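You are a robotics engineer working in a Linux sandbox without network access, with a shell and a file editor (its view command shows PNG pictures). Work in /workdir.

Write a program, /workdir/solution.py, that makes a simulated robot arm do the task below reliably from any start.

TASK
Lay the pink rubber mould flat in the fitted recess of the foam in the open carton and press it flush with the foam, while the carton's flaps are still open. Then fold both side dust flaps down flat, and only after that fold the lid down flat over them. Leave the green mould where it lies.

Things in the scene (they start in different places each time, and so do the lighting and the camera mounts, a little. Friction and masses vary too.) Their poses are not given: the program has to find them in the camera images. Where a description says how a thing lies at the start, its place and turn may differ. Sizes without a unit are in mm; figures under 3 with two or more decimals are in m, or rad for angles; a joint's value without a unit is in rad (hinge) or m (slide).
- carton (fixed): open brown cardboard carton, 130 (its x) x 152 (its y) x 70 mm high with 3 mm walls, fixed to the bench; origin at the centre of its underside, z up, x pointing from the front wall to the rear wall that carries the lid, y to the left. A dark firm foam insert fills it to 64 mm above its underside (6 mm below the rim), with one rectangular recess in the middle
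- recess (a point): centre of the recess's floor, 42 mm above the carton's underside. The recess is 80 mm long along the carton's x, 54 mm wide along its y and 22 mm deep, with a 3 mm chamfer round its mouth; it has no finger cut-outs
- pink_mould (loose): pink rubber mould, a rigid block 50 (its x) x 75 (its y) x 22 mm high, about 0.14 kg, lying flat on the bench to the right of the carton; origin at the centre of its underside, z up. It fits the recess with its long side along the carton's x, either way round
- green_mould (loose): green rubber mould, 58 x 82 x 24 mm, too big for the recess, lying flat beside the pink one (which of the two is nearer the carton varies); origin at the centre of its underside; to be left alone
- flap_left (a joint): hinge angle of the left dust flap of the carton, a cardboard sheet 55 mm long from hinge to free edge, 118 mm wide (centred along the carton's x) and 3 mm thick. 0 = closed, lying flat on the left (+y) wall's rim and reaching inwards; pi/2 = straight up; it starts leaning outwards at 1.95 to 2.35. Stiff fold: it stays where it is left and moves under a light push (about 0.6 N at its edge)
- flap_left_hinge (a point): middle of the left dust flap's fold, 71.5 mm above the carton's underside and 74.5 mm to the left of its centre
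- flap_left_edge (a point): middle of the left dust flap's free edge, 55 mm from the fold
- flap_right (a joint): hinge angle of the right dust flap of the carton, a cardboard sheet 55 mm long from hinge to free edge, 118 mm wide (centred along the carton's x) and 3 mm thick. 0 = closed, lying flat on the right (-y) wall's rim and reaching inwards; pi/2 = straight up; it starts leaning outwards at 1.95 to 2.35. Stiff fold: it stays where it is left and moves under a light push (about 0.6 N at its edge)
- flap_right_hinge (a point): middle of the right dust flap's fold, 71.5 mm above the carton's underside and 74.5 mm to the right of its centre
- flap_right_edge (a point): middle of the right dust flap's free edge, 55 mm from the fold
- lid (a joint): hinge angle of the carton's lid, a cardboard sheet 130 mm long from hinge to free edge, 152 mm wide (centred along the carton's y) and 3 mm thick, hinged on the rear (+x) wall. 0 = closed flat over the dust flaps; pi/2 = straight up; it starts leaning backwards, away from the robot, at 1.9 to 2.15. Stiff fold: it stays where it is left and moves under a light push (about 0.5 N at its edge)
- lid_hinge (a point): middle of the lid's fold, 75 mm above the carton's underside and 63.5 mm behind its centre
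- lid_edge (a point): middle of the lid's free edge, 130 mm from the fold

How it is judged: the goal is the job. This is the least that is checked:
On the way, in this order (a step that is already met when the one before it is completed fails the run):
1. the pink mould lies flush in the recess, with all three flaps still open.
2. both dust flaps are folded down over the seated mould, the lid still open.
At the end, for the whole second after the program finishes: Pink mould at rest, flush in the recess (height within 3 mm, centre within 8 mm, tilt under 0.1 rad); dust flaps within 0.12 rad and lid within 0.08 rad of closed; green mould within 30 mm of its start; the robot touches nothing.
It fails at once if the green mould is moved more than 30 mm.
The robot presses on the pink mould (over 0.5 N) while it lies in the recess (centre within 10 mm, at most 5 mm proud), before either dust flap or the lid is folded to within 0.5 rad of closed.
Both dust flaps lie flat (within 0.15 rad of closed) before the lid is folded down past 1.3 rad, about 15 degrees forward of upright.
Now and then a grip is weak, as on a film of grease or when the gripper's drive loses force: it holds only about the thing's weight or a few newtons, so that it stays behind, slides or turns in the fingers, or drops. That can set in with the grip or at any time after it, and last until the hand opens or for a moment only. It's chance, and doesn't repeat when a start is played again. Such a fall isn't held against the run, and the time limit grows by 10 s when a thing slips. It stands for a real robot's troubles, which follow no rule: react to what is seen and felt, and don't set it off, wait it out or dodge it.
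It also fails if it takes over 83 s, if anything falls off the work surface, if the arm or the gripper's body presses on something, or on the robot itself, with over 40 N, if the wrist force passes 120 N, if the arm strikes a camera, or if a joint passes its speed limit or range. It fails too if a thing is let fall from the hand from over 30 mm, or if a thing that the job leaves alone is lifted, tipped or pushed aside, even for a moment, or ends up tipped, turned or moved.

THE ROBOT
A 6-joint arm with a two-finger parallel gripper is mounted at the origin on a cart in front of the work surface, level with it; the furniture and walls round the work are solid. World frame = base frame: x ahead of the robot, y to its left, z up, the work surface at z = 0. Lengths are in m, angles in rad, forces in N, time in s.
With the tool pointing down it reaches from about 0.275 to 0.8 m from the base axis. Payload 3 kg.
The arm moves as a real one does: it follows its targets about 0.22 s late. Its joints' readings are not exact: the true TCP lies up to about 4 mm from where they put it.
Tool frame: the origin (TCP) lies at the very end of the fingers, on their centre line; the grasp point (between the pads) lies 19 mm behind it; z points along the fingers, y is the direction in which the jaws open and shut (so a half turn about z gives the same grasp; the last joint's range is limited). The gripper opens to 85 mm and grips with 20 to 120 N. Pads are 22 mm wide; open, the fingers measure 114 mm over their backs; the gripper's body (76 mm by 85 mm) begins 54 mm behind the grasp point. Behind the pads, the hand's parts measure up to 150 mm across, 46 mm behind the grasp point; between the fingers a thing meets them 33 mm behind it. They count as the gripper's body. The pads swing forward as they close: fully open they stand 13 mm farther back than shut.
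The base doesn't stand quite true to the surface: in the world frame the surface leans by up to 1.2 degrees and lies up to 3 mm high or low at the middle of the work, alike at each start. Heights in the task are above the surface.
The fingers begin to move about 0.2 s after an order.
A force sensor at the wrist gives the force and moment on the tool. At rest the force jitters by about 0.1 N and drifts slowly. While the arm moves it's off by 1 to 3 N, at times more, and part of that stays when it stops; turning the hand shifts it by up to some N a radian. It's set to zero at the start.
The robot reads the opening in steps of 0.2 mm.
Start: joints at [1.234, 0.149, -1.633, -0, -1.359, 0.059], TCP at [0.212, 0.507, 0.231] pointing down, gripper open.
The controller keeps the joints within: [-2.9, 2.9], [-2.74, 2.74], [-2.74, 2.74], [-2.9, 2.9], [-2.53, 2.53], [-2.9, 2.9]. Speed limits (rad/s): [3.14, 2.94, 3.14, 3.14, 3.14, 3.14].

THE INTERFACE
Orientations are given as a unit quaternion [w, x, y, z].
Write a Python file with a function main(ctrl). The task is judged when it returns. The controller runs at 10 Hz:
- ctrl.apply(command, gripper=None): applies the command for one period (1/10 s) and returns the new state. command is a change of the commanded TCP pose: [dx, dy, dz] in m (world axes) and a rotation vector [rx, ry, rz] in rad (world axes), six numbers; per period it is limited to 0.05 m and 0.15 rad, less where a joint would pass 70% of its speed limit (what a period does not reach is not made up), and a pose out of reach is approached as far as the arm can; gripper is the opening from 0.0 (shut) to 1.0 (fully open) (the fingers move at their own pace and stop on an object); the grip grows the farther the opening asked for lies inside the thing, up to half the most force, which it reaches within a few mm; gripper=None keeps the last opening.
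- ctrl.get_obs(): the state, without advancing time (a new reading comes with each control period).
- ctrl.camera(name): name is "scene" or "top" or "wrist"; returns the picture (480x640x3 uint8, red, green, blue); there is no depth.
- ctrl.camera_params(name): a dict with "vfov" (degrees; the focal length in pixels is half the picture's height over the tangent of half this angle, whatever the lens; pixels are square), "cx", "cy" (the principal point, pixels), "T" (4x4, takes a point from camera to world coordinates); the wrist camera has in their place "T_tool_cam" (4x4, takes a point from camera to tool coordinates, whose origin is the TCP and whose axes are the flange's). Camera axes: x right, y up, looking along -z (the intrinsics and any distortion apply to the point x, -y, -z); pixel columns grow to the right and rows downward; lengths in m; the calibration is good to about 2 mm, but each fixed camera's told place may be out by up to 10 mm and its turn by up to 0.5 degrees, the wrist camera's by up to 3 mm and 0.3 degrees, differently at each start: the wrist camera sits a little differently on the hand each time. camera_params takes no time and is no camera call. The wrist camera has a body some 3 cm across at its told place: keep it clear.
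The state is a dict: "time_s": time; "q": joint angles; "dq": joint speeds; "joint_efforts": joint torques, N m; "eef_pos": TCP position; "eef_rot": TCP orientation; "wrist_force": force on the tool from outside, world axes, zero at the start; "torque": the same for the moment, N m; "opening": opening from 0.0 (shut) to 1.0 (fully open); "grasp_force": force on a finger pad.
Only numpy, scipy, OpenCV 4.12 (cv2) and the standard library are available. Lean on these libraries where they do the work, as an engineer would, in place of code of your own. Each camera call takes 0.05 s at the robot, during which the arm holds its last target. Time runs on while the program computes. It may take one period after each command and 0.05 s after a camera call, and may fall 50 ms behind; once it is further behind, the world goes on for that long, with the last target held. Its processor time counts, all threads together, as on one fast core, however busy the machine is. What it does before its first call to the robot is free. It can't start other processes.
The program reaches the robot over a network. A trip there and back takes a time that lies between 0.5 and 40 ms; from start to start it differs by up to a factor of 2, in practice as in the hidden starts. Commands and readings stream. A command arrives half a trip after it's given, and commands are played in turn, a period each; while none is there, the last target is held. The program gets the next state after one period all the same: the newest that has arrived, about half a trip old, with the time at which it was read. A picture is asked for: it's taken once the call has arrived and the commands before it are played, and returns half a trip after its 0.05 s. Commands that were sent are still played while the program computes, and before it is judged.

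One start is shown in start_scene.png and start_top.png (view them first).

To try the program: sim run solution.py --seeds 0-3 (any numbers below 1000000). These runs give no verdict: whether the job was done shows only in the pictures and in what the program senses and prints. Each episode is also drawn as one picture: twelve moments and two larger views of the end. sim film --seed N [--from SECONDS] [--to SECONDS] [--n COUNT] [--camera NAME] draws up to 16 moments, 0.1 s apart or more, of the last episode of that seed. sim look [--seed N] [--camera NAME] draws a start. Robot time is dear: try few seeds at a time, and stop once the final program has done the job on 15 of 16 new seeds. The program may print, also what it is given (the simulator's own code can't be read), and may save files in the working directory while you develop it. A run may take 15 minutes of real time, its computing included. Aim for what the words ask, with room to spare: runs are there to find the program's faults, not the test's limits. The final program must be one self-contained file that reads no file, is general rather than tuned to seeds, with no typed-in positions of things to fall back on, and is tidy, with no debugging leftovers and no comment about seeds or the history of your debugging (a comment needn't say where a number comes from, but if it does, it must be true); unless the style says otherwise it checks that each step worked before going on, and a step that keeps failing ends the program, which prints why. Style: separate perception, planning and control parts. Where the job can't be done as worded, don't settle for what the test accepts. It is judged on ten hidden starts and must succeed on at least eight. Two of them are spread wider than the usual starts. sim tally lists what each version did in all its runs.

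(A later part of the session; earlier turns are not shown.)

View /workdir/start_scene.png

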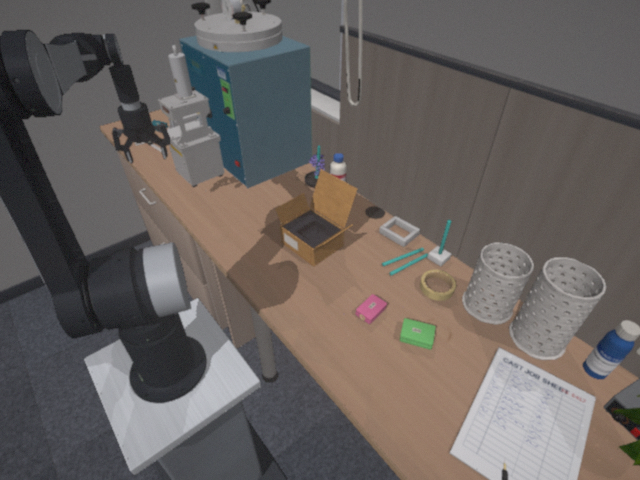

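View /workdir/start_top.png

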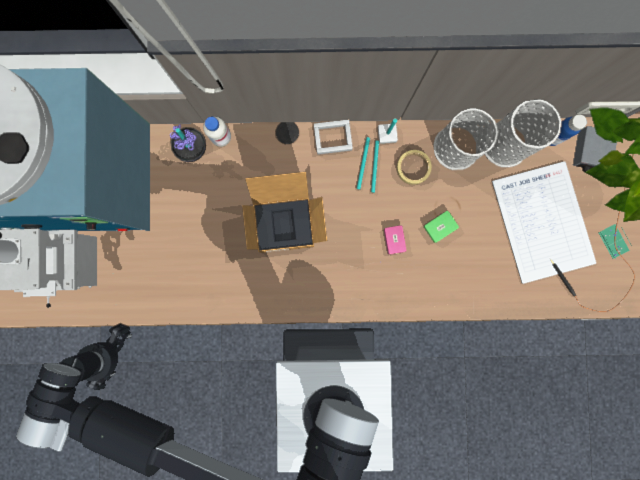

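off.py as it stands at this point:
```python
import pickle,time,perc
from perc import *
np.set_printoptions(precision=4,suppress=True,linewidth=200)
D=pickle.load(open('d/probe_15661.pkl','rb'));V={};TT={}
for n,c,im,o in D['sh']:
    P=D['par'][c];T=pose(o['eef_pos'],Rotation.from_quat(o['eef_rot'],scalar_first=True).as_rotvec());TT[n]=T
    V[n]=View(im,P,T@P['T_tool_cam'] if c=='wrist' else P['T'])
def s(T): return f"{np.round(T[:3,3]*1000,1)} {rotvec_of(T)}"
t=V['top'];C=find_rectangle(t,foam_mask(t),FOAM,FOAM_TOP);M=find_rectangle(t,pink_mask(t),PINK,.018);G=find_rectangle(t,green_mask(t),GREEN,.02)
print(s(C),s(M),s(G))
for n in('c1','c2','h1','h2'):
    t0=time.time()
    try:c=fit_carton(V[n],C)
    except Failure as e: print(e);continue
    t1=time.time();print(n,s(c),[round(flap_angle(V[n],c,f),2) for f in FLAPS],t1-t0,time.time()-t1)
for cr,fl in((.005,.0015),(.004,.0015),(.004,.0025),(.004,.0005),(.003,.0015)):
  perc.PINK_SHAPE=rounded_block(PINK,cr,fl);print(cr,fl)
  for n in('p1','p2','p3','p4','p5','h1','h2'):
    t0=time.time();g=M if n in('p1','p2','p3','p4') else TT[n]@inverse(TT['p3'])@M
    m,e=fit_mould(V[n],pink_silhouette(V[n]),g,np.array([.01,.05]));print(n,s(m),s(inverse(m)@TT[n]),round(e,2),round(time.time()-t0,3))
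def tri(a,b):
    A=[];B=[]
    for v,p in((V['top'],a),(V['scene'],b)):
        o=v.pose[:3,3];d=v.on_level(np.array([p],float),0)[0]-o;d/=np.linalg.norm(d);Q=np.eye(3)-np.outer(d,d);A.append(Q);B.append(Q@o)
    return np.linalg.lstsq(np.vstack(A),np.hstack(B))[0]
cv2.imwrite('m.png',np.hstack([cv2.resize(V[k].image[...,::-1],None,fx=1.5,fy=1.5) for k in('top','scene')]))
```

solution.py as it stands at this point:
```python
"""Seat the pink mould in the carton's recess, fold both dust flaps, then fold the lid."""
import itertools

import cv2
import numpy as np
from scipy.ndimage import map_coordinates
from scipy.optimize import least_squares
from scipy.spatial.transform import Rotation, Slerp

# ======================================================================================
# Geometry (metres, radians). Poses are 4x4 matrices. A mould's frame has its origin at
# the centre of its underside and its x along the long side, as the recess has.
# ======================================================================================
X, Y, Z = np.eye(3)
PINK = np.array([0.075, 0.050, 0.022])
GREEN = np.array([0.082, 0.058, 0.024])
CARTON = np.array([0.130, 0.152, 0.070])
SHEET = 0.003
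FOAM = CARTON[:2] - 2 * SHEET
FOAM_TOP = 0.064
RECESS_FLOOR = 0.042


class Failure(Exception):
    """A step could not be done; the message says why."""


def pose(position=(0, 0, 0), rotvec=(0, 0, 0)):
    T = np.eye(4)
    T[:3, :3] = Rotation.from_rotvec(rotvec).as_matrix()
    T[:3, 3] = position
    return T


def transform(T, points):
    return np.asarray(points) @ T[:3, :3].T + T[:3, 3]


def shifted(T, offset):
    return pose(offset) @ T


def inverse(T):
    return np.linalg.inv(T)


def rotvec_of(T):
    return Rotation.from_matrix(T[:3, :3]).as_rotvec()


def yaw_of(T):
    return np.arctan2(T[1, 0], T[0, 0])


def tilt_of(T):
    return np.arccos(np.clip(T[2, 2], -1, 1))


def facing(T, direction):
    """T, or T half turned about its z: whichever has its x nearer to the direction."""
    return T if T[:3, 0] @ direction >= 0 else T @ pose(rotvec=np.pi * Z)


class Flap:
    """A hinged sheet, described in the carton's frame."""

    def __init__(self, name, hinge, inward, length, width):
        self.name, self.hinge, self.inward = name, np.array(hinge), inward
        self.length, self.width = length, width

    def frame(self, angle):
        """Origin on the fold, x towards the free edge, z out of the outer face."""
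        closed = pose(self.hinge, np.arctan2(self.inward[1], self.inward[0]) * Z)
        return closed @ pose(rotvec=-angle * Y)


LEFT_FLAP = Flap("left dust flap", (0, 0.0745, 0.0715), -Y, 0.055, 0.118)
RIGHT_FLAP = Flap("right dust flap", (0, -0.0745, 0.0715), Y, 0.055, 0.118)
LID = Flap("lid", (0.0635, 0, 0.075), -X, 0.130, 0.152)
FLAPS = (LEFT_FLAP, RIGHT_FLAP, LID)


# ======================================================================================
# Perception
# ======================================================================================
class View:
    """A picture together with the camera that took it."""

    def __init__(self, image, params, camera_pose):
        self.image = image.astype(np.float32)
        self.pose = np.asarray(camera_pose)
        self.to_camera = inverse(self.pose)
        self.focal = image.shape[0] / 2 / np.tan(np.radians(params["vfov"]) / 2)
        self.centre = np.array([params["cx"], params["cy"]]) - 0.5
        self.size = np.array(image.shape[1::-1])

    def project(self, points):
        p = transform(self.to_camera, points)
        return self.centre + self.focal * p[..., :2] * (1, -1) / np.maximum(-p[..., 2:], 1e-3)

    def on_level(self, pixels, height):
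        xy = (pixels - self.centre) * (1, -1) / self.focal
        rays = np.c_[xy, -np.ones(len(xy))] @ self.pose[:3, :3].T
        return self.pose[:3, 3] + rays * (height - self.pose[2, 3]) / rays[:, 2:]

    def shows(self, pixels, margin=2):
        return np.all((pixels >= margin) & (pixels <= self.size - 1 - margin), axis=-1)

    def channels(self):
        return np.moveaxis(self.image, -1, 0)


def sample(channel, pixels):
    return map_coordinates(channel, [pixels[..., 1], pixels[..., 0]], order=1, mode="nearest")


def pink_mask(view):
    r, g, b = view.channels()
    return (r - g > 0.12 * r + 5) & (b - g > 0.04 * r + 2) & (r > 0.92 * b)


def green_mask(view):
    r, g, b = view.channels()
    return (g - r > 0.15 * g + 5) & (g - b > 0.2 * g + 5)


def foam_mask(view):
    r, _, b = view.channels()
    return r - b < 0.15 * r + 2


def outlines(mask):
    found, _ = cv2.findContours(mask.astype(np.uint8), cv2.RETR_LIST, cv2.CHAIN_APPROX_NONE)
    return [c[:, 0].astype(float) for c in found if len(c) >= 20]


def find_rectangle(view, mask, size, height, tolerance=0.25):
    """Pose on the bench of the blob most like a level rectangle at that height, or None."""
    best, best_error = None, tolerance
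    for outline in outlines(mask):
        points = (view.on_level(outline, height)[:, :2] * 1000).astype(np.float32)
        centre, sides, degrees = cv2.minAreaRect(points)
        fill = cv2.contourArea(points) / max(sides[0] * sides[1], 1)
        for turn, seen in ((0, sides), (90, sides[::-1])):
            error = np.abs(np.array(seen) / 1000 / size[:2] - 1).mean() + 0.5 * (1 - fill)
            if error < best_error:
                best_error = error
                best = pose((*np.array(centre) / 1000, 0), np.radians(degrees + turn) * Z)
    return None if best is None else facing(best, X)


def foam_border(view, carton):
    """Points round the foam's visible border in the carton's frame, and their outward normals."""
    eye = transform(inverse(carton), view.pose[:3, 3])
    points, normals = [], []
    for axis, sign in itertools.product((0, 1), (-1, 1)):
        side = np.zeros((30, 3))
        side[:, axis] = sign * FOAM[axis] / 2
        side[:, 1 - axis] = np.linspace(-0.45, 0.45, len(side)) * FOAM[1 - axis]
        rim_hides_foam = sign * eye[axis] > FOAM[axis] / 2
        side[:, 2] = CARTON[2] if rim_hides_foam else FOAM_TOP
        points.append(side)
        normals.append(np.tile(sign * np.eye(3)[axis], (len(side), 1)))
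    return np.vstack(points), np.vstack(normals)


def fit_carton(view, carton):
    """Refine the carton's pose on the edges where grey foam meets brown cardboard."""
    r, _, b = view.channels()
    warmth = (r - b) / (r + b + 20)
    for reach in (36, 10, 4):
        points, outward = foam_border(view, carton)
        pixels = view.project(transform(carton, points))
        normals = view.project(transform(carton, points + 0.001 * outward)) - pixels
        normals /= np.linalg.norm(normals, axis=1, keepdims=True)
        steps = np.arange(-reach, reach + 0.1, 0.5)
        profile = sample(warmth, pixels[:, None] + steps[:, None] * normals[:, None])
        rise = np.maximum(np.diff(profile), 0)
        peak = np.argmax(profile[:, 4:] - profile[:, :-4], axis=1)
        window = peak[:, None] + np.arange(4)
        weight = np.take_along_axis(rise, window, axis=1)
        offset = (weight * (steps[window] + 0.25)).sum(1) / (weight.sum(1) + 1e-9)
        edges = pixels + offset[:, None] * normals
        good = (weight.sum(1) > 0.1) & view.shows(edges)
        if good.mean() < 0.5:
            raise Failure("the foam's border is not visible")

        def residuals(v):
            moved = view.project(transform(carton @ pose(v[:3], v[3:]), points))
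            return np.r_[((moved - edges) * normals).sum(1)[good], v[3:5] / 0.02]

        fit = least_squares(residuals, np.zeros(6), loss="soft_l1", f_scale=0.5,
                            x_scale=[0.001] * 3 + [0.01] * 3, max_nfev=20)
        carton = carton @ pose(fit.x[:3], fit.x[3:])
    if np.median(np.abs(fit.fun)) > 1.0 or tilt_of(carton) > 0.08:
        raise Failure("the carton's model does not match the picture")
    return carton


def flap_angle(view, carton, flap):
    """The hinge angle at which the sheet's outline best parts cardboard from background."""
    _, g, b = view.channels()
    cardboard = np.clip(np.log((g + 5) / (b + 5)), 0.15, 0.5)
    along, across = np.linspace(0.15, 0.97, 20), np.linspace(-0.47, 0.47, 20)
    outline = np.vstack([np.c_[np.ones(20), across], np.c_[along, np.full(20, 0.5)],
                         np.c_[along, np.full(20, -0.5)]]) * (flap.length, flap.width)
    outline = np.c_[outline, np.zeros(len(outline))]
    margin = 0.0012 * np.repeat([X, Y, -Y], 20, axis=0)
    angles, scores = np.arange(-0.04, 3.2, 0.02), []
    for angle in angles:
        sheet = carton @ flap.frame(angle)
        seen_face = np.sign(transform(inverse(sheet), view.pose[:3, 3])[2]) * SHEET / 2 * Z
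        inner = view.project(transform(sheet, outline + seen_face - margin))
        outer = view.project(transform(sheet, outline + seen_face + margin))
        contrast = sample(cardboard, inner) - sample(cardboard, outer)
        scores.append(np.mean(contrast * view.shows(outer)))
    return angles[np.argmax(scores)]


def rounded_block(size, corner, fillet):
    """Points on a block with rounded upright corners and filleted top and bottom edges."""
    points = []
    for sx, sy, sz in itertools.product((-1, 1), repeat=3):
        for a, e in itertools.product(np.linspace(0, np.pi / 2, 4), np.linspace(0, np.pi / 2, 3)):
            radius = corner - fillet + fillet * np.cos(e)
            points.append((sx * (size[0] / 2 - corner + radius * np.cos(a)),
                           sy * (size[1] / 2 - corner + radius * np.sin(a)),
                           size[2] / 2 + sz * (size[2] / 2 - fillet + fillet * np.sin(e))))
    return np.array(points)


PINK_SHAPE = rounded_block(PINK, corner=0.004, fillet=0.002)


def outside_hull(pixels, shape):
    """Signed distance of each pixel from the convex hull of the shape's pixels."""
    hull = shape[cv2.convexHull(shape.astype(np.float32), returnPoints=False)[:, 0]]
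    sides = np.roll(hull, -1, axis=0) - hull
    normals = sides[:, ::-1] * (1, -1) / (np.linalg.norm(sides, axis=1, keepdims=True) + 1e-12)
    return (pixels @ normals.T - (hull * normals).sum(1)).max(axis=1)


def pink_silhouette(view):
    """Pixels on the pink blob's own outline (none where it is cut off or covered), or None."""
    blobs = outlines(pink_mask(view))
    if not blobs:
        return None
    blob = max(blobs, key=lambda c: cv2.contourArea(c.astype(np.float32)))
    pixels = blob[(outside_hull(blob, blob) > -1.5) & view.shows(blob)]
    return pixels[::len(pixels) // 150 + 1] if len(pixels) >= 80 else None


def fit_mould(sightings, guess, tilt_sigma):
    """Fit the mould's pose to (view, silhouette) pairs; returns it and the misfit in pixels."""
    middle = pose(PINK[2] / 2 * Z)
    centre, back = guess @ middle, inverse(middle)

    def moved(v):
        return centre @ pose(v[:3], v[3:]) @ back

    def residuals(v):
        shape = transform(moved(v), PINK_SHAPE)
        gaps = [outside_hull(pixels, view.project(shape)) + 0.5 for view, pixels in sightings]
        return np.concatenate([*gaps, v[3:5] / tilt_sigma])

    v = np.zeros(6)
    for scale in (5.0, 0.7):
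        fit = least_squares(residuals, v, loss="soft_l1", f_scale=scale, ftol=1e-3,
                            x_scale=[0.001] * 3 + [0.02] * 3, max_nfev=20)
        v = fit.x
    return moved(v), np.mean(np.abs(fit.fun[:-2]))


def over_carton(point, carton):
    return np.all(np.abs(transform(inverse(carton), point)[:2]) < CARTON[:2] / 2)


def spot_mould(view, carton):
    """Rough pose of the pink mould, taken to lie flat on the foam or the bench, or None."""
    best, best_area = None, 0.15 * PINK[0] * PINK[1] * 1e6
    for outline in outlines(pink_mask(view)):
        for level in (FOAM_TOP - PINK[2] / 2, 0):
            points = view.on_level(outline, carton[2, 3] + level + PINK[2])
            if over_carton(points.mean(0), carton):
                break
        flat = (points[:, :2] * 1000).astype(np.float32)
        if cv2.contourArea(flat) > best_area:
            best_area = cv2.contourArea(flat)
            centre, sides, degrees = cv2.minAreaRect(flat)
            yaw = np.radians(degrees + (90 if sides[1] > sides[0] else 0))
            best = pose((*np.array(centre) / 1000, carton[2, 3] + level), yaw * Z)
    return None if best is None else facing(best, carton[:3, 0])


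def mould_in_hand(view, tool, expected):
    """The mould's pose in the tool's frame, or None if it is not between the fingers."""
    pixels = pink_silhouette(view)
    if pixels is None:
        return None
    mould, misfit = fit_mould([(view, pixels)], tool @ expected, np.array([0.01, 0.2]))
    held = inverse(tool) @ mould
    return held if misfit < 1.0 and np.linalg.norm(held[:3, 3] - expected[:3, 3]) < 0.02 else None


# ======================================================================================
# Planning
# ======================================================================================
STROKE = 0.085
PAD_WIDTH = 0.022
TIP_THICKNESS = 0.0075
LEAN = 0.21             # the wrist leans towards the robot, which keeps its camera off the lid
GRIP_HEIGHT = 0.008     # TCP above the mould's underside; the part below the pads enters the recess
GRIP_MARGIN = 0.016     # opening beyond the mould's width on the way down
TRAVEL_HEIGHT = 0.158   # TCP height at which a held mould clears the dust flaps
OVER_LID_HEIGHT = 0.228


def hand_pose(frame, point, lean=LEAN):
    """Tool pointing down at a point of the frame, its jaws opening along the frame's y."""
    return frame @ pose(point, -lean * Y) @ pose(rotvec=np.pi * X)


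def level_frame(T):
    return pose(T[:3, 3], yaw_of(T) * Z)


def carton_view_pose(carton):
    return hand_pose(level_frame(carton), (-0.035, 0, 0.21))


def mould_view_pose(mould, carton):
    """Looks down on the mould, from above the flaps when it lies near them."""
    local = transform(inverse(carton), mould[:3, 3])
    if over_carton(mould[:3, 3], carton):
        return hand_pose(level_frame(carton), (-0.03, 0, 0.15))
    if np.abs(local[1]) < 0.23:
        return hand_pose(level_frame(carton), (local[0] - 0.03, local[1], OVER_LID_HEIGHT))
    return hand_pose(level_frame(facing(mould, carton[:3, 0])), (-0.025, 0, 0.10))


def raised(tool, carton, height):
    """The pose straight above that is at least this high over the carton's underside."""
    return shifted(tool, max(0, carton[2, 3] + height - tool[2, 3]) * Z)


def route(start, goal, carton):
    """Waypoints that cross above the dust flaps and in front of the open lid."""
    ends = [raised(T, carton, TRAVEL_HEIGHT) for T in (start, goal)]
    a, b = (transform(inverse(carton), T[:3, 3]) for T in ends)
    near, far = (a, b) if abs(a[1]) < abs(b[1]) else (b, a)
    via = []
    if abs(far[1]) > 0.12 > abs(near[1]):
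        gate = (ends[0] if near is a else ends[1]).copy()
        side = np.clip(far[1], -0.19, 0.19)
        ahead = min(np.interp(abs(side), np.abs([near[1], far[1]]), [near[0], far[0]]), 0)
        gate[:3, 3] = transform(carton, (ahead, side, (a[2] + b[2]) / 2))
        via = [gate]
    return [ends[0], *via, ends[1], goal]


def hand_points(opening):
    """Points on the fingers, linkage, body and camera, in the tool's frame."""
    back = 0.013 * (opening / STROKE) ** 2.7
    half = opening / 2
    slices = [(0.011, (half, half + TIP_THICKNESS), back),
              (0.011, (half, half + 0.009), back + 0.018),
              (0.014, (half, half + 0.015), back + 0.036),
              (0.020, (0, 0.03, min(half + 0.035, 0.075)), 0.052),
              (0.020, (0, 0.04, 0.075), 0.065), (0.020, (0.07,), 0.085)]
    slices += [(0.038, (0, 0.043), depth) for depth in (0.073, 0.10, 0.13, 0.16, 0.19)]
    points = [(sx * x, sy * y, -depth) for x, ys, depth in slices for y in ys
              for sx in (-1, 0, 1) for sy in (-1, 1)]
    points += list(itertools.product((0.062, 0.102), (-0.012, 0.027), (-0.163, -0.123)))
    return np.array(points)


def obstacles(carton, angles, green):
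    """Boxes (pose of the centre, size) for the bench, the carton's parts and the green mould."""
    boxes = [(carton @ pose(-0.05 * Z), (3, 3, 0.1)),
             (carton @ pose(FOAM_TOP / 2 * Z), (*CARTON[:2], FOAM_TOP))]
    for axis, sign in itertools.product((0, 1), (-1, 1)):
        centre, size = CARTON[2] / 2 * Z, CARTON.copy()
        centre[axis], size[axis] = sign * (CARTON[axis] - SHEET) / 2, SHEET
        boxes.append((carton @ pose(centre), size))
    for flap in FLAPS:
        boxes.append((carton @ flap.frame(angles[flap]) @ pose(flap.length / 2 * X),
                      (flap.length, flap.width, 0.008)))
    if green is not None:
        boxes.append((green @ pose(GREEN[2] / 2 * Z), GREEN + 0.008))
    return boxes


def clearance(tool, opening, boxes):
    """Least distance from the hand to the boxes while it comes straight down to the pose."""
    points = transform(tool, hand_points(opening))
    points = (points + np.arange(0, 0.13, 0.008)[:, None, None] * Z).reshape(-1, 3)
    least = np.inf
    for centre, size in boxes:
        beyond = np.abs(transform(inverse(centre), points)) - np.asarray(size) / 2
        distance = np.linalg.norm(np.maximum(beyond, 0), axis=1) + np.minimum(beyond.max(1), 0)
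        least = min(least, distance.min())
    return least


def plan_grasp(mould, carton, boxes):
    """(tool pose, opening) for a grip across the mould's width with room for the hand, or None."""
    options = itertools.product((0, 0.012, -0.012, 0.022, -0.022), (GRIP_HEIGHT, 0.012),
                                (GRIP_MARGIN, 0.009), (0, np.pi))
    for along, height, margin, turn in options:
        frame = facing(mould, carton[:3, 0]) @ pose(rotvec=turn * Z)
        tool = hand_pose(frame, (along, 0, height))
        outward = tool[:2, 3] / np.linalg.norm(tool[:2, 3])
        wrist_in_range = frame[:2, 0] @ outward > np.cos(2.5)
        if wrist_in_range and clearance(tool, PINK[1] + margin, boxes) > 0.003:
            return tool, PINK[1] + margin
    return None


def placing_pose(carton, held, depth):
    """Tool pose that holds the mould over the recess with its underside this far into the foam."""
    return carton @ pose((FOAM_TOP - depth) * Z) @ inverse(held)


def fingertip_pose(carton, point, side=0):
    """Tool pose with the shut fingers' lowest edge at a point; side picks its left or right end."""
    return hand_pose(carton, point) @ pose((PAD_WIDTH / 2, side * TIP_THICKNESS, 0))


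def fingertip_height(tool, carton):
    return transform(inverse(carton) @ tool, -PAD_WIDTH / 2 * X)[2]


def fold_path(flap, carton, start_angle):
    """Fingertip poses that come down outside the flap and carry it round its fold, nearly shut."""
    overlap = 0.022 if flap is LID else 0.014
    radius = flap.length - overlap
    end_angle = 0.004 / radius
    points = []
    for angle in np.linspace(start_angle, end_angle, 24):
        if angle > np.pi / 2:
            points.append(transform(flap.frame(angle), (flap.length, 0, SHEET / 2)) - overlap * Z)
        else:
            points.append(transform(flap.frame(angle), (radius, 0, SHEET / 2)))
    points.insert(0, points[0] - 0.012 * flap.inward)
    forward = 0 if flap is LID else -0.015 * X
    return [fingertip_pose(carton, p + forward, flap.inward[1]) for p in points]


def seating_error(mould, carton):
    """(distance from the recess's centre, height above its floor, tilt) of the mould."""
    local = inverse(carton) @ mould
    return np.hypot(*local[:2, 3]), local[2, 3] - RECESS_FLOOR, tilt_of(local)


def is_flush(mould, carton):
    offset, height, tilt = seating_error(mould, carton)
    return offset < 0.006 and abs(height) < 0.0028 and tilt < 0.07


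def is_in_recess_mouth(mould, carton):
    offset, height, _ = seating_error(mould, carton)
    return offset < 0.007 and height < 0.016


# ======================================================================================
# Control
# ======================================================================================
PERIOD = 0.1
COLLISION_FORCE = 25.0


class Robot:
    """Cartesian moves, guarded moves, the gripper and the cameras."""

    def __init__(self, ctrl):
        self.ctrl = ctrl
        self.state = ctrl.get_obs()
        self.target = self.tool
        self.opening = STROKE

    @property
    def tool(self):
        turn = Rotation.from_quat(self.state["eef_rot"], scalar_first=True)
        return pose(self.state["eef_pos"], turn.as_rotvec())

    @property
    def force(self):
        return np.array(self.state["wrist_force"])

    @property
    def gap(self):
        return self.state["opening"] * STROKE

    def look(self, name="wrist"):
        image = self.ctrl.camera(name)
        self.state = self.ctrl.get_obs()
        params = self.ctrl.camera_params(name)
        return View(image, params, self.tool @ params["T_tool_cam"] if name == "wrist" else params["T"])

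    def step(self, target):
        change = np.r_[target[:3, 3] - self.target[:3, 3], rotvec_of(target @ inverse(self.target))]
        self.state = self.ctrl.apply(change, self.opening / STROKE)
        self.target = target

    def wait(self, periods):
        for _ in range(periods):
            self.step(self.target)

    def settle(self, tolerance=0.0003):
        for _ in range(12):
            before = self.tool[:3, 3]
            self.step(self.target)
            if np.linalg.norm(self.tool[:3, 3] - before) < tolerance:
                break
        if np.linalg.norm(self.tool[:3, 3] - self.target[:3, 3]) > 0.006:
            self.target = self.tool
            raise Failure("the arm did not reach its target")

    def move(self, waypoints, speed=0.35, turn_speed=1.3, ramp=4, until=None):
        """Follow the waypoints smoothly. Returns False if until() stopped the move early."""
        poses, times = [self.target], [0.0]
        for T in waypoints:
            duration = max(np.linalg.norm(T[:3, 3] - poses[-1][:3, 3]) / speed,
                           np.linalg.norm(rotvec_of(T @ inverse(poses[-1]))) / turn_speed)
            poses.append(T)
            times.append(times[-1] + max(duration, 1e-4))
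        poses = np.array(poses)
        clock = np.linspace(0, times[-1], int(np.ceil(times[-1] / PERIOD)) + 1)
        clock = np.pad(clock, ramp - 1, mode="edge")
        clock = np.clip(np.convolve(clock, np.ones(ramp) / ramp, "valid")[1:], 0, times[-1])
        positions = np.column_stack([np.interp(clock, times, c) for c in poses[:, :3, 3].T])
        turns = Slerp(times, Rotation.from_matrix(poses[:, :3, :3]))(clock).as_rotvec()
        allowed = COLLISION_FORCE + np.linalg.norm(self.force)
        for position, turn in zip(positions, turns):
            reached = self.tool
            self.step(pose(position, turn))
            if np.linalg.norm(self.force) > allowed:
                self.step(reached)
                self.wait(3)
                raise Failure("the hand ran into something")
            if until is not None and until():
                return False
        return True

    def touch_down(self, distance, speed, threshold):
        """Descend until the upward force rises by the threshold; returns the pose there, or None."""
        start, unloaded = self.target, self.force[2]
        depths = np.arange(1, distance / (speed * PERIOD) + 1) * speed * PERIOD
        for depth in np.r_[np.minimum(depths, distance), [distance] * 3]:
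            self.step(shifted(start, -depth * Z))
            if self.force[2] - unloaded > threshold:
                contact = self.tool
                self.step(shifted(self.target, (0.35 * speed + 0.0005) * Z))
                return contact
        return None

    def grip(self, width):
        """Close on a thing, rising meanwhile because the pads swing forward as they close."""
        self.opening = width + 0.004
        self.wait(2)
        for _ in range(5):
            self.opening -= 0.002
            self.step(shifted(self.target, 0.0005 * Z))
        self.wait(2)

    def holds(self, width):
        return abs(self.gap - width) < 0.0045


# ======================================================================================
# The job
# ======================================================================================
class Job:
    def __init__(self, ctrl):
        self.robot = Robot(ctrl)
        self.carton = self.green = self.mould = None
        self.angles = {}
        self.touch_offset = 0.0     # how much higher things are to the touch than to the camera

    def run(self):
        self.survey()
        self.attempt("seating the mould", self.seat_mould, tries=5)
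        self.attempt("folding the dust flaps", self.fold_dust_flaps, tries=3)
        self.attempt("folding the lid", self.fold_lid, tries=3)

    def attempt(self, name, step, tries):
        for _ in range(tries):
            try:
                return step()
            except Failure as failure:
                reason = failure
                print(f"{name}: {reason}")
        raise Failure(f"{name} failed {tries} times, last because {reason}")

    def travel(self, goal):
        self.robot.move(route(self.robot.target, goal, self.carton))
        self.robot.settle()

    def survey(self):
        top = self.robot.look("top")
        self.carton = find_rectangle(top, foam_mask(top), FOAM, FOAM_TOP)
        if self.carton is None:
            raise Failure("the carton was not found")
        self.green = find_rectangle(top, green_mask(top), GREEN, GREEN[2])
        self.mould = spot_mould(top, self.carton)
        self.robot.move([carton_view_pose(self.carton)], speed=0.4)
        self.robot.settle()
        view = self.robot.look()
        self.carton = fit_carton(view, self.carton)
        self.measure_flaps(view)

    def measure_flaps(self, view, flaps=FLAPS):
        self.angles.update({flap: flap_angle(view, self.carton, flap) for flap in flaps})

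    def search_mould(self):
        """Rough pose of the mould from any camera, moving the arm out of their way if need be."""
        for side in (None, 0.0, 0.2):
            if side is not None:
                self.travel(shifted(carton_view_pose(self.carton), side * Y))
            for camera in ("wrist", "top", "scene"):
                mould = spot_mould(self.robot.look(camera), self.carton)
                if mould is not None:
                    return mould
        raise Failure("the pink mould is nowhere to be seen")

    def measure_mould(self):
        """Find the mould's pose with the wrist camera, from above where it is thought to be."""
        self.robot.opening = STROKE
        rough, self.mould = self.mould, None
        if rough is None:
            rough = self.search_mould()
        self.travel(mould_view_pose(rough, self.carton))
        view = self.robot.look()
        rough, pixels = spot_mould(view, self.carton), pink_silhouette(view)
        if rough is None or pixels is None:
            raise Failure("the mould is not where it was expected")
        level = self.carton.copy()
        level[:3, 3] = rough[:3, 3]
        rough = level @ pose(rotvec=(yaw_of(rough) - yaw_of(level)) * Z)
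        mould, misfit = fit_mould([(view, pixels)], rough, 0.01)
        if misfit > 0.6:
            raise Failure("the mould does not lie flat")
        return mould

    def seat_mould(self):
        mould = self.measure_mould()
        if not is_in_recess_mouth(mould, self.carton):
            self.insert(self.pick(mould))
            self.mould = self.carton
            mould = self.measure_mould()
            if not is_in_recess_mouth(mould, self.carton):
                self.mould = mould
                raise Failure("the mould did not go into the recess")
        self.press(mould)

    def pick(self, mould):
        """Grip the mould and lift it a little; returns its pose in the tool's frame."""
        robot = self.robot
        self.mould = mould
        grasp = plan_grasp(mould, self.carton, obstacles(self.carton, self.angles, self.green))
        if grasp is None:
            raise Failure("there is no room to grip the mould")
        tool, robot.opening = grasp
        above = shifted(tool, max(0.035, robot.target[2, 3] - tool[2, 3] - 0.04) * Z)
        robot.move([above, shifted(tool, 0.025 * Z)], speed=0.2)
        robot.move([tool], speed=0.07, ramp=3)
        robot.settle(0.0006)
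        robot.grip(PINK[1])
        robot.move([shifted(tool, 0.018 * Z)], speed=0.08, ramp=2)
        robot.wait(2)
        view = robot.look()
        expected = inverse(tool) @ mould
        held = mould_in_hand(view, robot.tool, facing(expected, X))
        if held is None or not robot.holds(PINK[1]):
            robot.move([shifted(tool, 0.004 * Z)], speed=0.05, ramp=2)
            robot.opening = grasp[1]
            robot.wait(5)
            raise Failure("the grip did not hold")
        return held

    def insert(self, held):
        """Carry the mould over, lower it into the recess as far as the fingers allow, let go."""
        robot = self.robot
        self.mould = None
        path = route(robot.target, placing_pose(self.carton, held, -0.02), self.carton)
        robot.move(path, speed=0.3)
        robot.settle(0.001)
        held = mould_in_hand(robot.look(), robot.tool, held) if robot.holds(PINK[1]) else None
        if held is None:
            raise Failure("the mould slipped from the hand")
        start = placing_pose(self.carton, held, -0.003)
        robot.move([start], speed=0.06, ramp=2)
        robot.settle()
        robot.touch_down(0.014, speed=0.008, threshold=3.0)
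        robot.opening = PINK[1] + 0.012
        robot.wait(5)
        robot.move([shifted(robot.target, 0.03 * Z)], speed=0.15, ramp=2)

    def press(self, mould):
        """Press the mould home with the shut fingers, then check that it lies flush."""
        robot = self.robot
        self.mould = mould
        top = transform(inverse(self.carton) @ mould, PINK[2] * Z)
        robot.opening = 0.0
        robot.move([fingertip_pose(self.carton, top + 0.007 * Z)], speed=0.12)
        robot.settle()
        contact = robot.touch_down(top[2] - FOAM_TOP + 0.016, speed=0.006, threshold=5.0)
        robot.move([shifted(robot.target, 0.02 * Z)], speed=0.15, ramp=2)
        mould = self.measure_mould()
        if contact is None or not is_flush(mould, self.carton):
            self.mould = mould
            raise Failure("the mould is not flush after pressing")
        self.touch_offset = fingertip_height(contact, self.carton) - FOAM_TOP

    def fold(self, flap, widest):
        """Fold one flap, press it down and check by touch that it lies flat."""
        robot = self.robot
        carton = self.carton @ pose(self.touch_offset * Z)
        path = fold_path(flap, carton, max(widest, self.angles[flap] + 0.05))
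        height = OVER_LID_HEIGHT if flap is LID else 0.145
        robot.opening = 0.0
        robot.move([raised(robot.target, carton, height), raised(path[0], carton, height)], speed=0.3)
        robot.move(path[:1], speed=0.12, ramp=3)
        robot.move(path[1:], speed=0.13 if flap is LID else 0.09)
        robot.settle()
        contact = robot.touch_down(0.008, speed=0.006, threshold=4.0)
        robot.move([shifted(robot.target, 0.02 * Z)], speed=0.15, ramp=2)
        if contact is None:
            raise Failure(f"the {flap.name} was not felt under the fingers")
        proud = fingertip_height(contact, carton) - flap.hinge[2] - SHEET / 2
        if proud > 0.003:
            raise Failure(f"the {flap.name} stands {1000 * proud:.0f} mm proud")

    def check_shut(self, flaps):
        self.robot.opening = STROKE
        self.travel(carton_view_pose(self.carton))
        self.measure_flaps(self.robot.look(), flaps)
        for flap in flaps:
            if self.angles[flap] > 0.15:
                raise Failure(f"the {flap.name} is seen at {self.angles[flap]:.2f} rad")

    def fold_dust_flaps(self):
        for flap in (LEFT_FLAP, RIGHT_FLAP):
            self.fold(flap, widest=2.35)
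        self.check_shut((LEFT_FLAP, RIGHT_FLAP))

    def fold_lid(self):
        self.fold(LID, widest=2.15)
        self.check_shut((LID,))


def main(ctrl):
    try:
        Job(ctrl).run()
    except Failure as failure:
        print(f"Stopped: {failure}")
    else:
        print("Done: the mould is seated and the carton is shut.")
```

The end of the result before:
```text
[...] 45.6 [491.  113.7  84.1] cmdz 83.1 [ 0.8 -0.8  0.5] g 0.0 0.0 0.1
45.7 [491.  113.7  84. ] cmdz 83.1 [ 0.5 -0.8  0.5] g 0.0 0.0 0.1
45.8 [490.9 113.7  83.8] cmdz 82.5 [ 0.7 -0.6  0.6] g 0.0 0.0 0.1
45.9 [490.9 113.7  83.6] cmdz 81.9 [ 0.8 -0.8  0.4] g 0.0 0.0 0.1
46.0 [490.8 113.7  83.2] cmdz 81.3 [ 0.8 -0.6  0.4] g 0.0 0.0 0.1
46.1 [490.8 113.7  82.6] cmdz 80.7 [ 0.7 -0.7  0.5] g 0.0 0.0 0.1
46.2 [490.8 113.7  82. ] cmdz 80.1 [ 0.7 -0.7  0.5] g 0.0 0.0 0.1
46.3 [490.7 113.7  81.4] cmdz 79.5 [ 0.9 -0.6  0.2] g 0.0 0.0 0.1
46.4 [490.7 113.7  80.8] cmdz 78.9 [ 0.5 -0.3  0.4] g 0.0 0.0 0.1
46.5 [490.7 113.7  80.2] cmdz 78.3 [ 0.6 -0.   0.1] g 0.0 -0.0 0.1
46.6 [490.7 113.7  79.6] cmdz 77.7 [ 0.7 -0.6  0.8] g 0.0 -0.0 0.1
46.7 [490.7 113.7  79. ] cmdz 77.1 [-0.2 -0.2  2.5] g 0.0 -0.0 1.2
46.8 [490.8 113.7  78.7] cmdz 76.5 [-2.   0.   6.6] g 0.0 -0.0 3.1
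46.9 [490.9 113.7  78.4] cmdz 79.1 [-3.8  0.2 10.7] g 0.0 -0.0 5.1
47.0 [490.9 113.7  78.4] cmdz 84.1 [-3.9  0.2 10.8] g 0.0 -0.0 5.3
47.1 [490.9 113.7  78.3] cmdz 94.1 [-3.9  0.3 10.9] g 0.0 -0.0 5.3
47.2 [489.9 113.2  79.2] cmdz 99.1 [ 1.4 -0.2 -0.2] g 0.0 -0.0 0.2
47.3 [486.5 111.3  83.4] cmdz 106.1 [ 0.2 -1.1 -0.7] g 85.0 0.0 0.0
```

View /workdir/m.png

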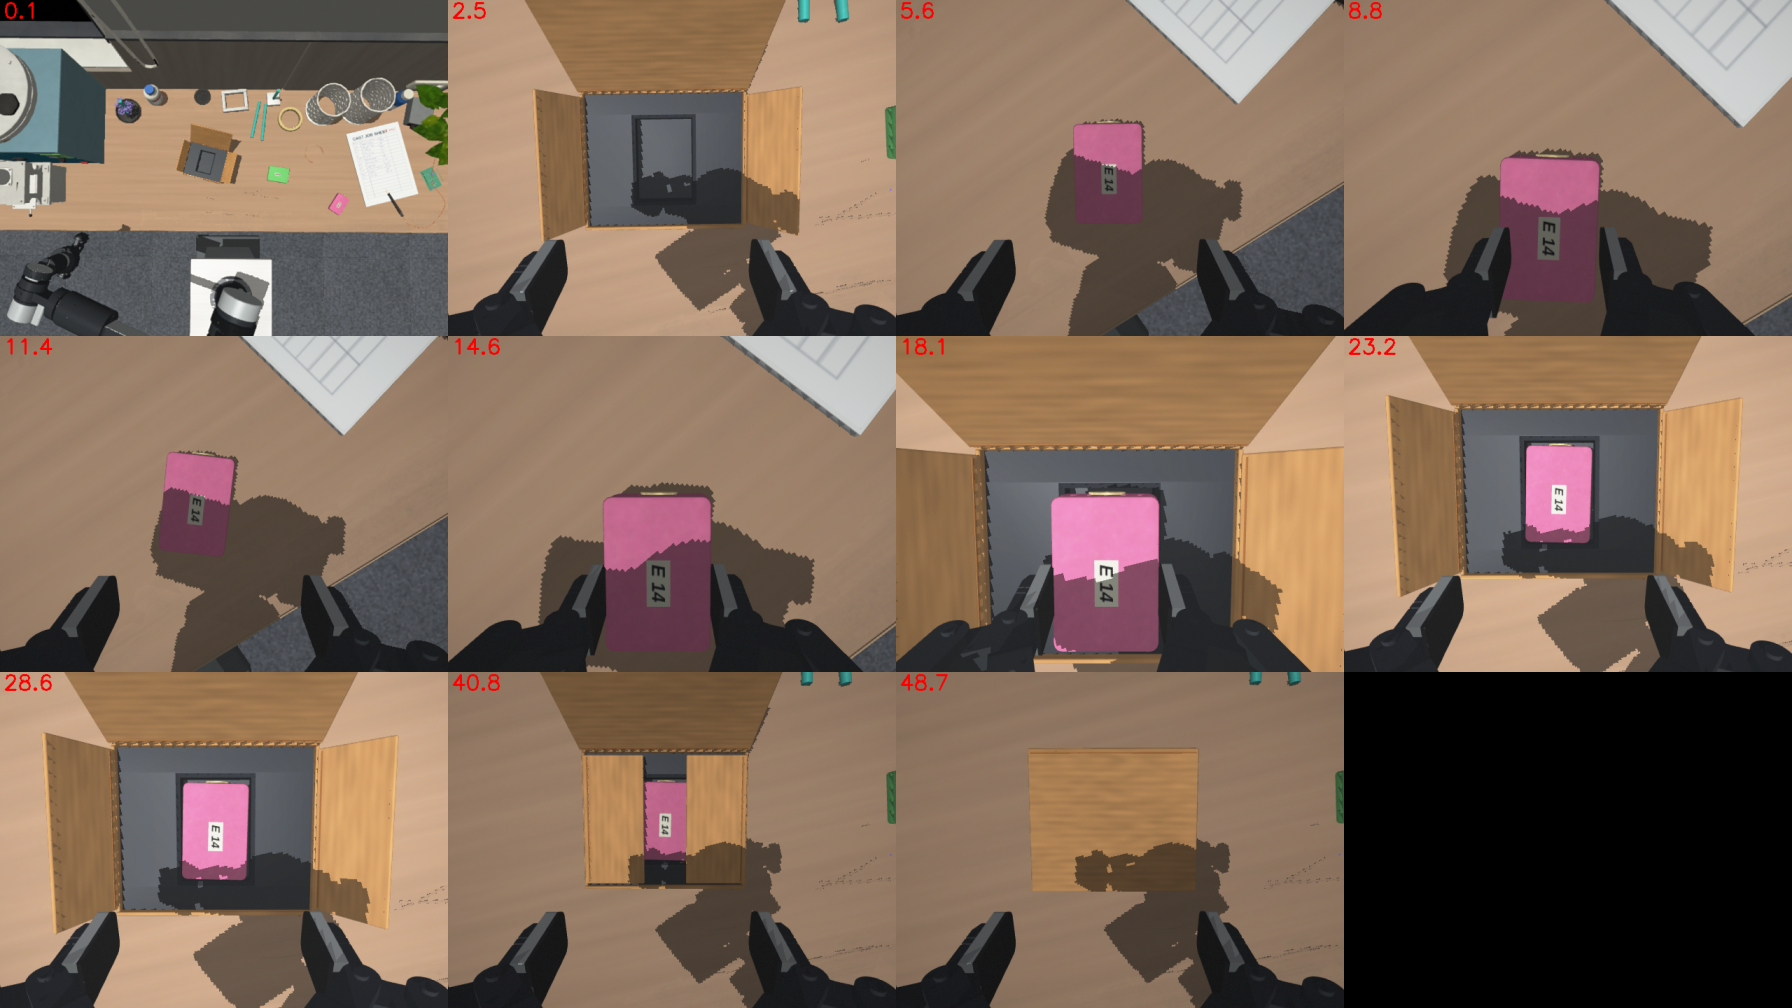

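```bash
cd /workdir; python3 - <<'E'
s=open('solution.py').read()
a=s.index("def pink_silhouette(");b=s.index("def fit_mould(")
s=s[:a]+'''def pink_silhouette(view):
    """Points on the pink blob's own outline (none where it is cut off or covered), or None."""
    blobs = outlines(pink_mask(view))
    if not blobs:
        return None
    blob = max(blobs, key=lambda c: cv2.contourArea(c.astype(np.float32)))
    tangents = np.roll(blob, -4, axis=0) - np.roll(blob, 4, axis=0)
    normals = tangents[:, ::-1] * (-1, 1) / (np.linalg.norm(tangents, axis=1, keepdims=True) + 1e-9)
    keep = np.flatnonzero((outside_hull(blob, blob) > -1.5) & view.shows(blob, 4))
    if len(keep) < 80:
        return None
    keep = keep[::len(keep) // 150 + 1]
    r, g, b = view.channels()
    return locate_edges(2 * g - r - b, blob[keep], normals[keep], reach=2.5)[0]


'''+s[b:]
s=s.replace('''def pink_mask(''','''def locate_edges(channel, pixels, normals, reach):
    """The steepest rise of the channel along each pixel's normal: its place and its size."""
    steps = np.arange(-reach, reach + 0.1, 0.5)
    profile = sample(channel, pixels[:, None] + steps[:, None] * normals[:, None])
    window = np.argmax(profile[:, 5:] - profile[:, :-5], axis=1)[:, None] + np.arange(5)
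    rise = np.take_along_axis(np.maximum(np.diff(profile), 0), window, axis=1)
    offset = (rise * (steps[window] + 0.25)).sum(1) / (rise.sum(1) + 1e-9)
    return pixels + offset[:, None] * normals, rise.sum(1)


def pink_mask(''')
a=s.index("        steps = np.arange(-reach, reach + 0.1, 0.5)\n        profile = sample(warmth");b=s.index("        if good.mean()")
s=s[:a]+'''        edges, strength = locate_edges(warmth, pixels, normals, reach)
        good = (strength > 0.1) & view.shows(edges)
'''+s[b:]
s=s.replace("view.project(shape)) + 0.5 for","view.project(shape)) for")
open('solution.py','w').write(s)
E
cat > off.py <<'E'
import pickle,time,solution as S
from solution import *
np.set_printoptions(precision=3,suppress=True,linewidth=200)
def s(T): return f"{np.round(T[:3,3]*1000,1)} {rotvec_of(T)}"
def load(f):
    D=pickle.load(open(f,'rb'));V=[]
    for sh in D['sh']:
        c,im,o=sh[-3:]
        P=D['par'][c];T=pose(o['eef_pos'],Rotation.from_quat(o['eef_rot'],scalar_first=True).as_rotvec())
        V.append(View(im,P,T@P['T_tool_cam'] if c=='wrist' else P['T']));V[-1].tool=T;V[-1].t=o['time_s'];V[-1].name=c
    return D,V
if __name__=='__main__':
  D,V=load('d/run_47468.pkl');C=D['carton']
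  D2,V2=load('d/probe_15661.pkl');t=V2[0];C2=fit_carton(V2[2],find_rectangle(t,foam_mask(t),FOAM,FOAM_TOP))
  for i in (1,7,8): print(s(fit_carton(V[i],C)))
  for i in (2,3,10): print(s(fit_carton(V2[i],C2)))
  for cr,fl in((.004,.002),(.004,.001),(.005,.002)):
    S.PINK_SHAPE=rounded_block(PINK,cr,fl);print(cr,fl)
    for v,c in [(V[i],C) for i in(2,3,4,7,8)]+[(V2[i],C2) for i in(5,6,7,8)]:
        m,e=fit_mould([(v,pink_silhouette(v))],spot_mould(v,c),.2);print(s(m),s(inverse(c)@m),round(e,2))
  cv2.imwrite('m.png',np.hstack([cv2.resize(V[8].image[120:330,230:400,::-1],None,fx=4,fy=4,interpolation=0),cv2.resize(V2[7].image[235:445,205:375,::-1],None,fx=4,fy=4,interpolation=0)]).astype('u1'))
E
python3 off.py
```

View /workdir/m.png

```text
[521.9 106.1   1.2] [ 0.004  0.02  -0.235]
[521.8 105.9   1.1] [ 0.004  0.019 -0.235]
[521.8 105.9   1. ] [ 0.003  0.019 -0.235]
[533.3  38.   -0.1] [ 0.006  0.026 -0.203]
[533.4  37.8  -0.5] [-0.006  0.023 -0.201]
Traceback (most recent call last):
  File "/workdir/off.py", line 16, in <module>
    for i in (2,3,10): print(s(fit_carton(V2[i],C2)))
                               ~~~~~~~~~~^^^^^^^^^^
  File "/workdir/solution.py", line 199, in fit_carton
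    raise Failure("the carton's model does not match the picture")
solution.Failure: the carton's model does not match the picture
```

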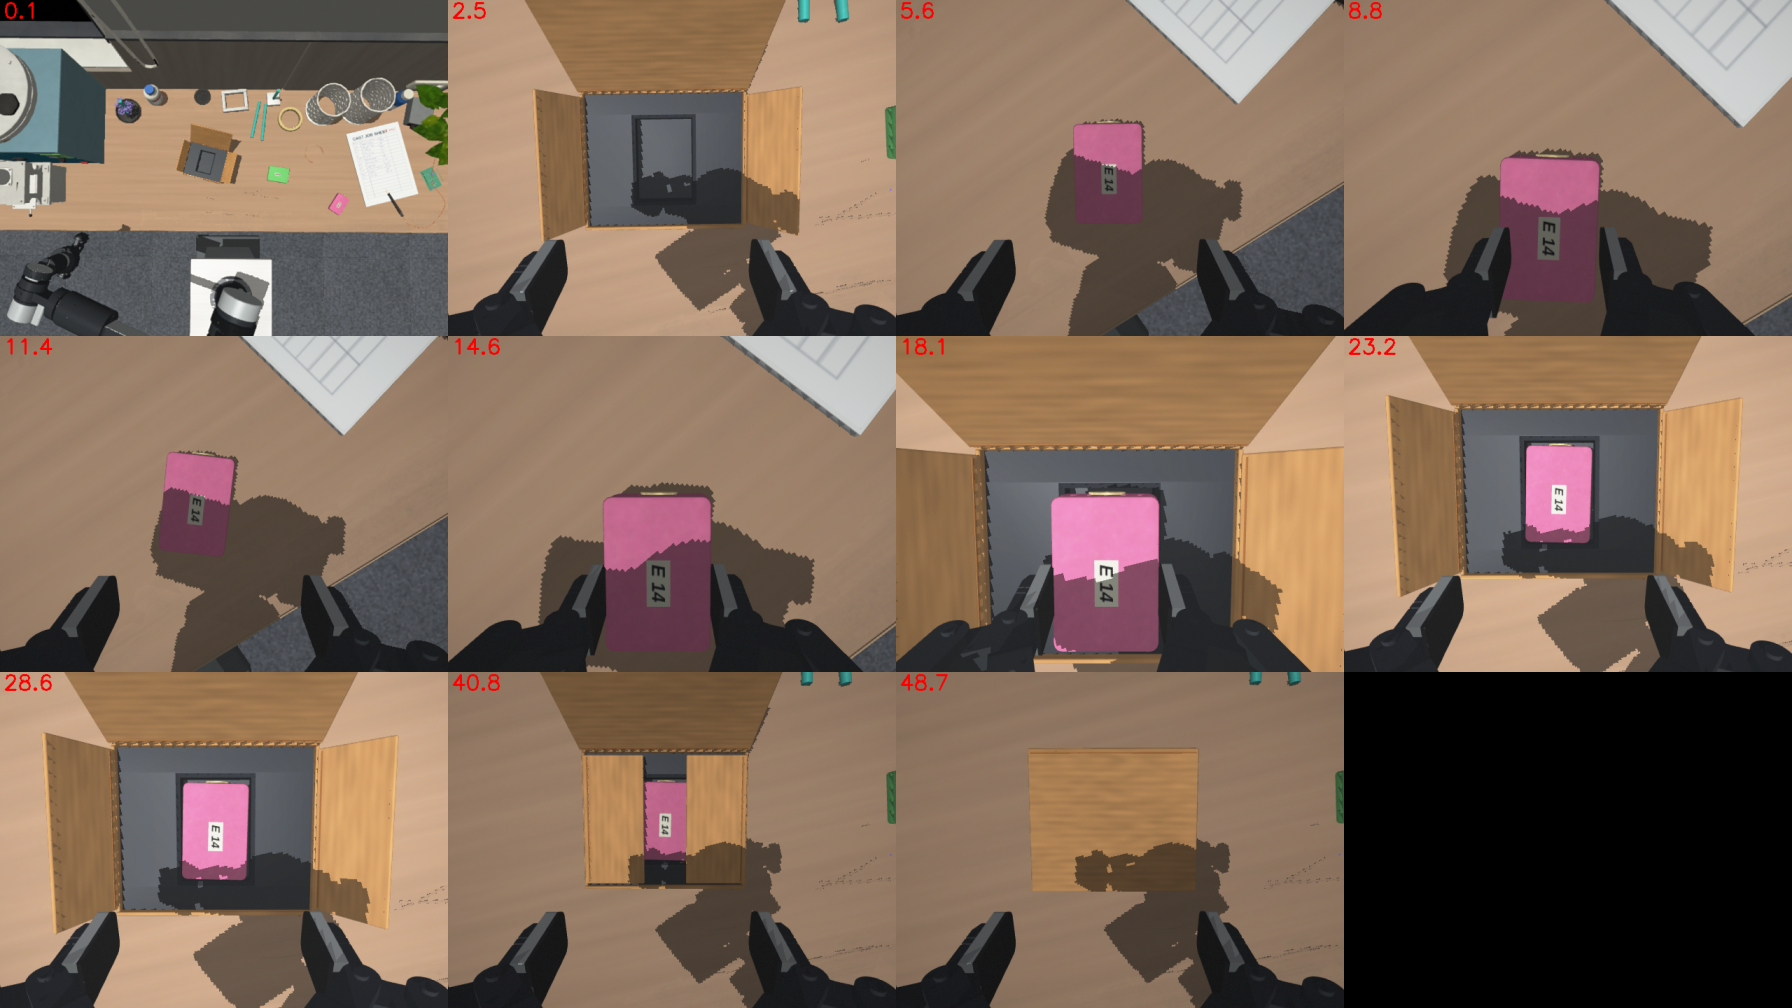

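```bash
cd /workdir; sed -i 's/(2,3,10)/(2,3)/' off.py; python3 off.py
```

View /workdir/m.png

```text
[521.9 106.1   1.2] [ 0.004  0.02  -0.235]
[521.8 105.9   1.1] [ 0.004  0.019 -0.235]
[521.8 105.9   1. ] [ 0.003  0.019 -0.235]
[533.3  38.   -0.1] [ 0.006  0.026 -0.203]
[533.4  37.8  -0.5] [-0.006  0.023 -0.201]
0.004 0.002
[ 367.4 -416.9    2.5] [-0.002 -0.028 -0.567] [ -28.4 -544.6    1.7] [ 0.002 -0.046 -0.332] 0.26
[ 368.5 -412.5    4.2] [-0.018 -0.004 -0.601] [ -28.4 -540.1    3.4] [-0.016 -0.024 -0.366] 0.21
[ 374.  -404.4    2.5] [ 0.015 -0.041 -0.687] [ -24.9 -531.     1.8] [ 0.022 -0.056 -0.451] 0.29
[522.3 107.3  42. ] [ 0.011 -0.038 -0.262] [-0.6  1.3 40.9] [ 0.013 -0.054 -0.027] 0.2
[522.1 106.7  42.1] [ 0.007 -0.039 -0.261] [-0.7  0.7 41. ] [ 0.01  -0.055 -0.025] 0.21
[ 425.8 -340.2   -0.7] [-0.003  0.014  0.524] [ -29.2 -392.    -0.3] [-0.016 -0.009  0.726] 0.14
[ 426.1 -339.6    0.4] [0.004 0.012 0.524] [ -29.1 -391.4    0.8] [-0.01  -0.011  0.726] 0.13
[ 426.2 -339.7    1. ] [0.001 0.021 0.524] [ -29.  -391.5    1.5] [-0.013 -0.003  0.727] 0.15
[ 428.3 -342.8    0.8] [-0.003  0.022  0.51 ] [ -26.3 -394.1    1.3] [-0.017 -0.002  0.713] 0.29
0.004 0.001
[ 367.5 -416.9    1.5] [-0.002 -0.028 -0.567] [ -28.3 -544.6    0.7] [ 0.002 -0.046 -0.332] 0.26
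[ 368.4 -412.5    3.2] [-0.018 -0.006 -0.601] [ -28.5 -540.1    2.4] [-0.016 -0.026 -0.366] 0.21
[ 374.1 -404.4    1.5] [ 0.016 -0.041 -0.687] [ -24.8 -530.9    0.8] [ 0.023 -0.056 -0.451] 0.29
[522.4 107.3  41. ] [ 0.011 -0.038 -0.262] [-0.6  1.3 39.9] [ 0.013 -0.054 -0.027] 0.2
[522.2 106.7  41.1] [ 0.007 -0.039 -0.261] [-0.6  0.7 40. ] [ 0.01  -0.055 -0.025] 0.21
[ 425.6 -340.2   -1.8] [-0.005  0.026  0.524] [ -29.3 -392.1   -1.4] [-0.02   0.002  0.727] 0.15
[ 425.9 -339.6   -0.8] [0.006 0.011 0.523] [ -29.2 -391.5   -0.4] [-0.007 -0.012  0.726] 0.13
[ 426.  -339.8   -0. ] [0.003 0.018 0.524] [ -29.2 -391.6    0.4] [-0.011 -0.005  0.726] 0.15
[ 428.1 -342.9   -0.2] [-0.002  0.019  0.51 ] [ -26.5 -394.2    0.3] [-0.015 -0.004  0.713] 0.27
0.005 0.002
[ 367.5 -416.9    2.8] [ 0.001 -0.029 -0.567] [ -28.3 -544.6    2. ] [ 0.005 -0.047 -0.332] 0.28
[ 368.5 -412.4    4.4] [-0.008  0.017 -0.601] [ -28.4 -540.     3.6] [-0.008 -0.002 -0.366] 0.22
[ 374.  -404.5    2.8] [ 0.013 -0.04  -0.687] [ -24.9 -531.     2.1] [ 0.02  -0.056 -0.451] 0.34
[522.4 107.2  42.3] [ 0.011 -0.038 -0.262] [-0.6  1.3 41.2] [ 0.014 -0.055 -0.027] 0.24
[522.2 106.7  42.4] [ 0.007 -0.039 -0.261] [-0.7  0.7 41.3] [ 0.01  -0.056 -0.025] 0.25
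[ 425.9 -340.3   -0.2] [-0.017  0.03   0.525] [ -29.1 -392.2    0.2] [-0.032  0.005  0.727] 0.16
[ 426.2 -339.6    0.6] [-0.002  0.023  0.524] [ -29.  -391.4    1. ] [-0.016 -0.     0.727] 0.15
[ 426.2 -339.7    1.2] [-0.     0.024  0.524] [ -29.  -391.4    1.6] [-0.015  0.001  0.727] 0.18
[ 428.3 -342.7    0.9] [-0.004  0.026  0.51 ] [ -26.3 -394.     1.5] [-0.019  0.002  0.713] 0.32
```

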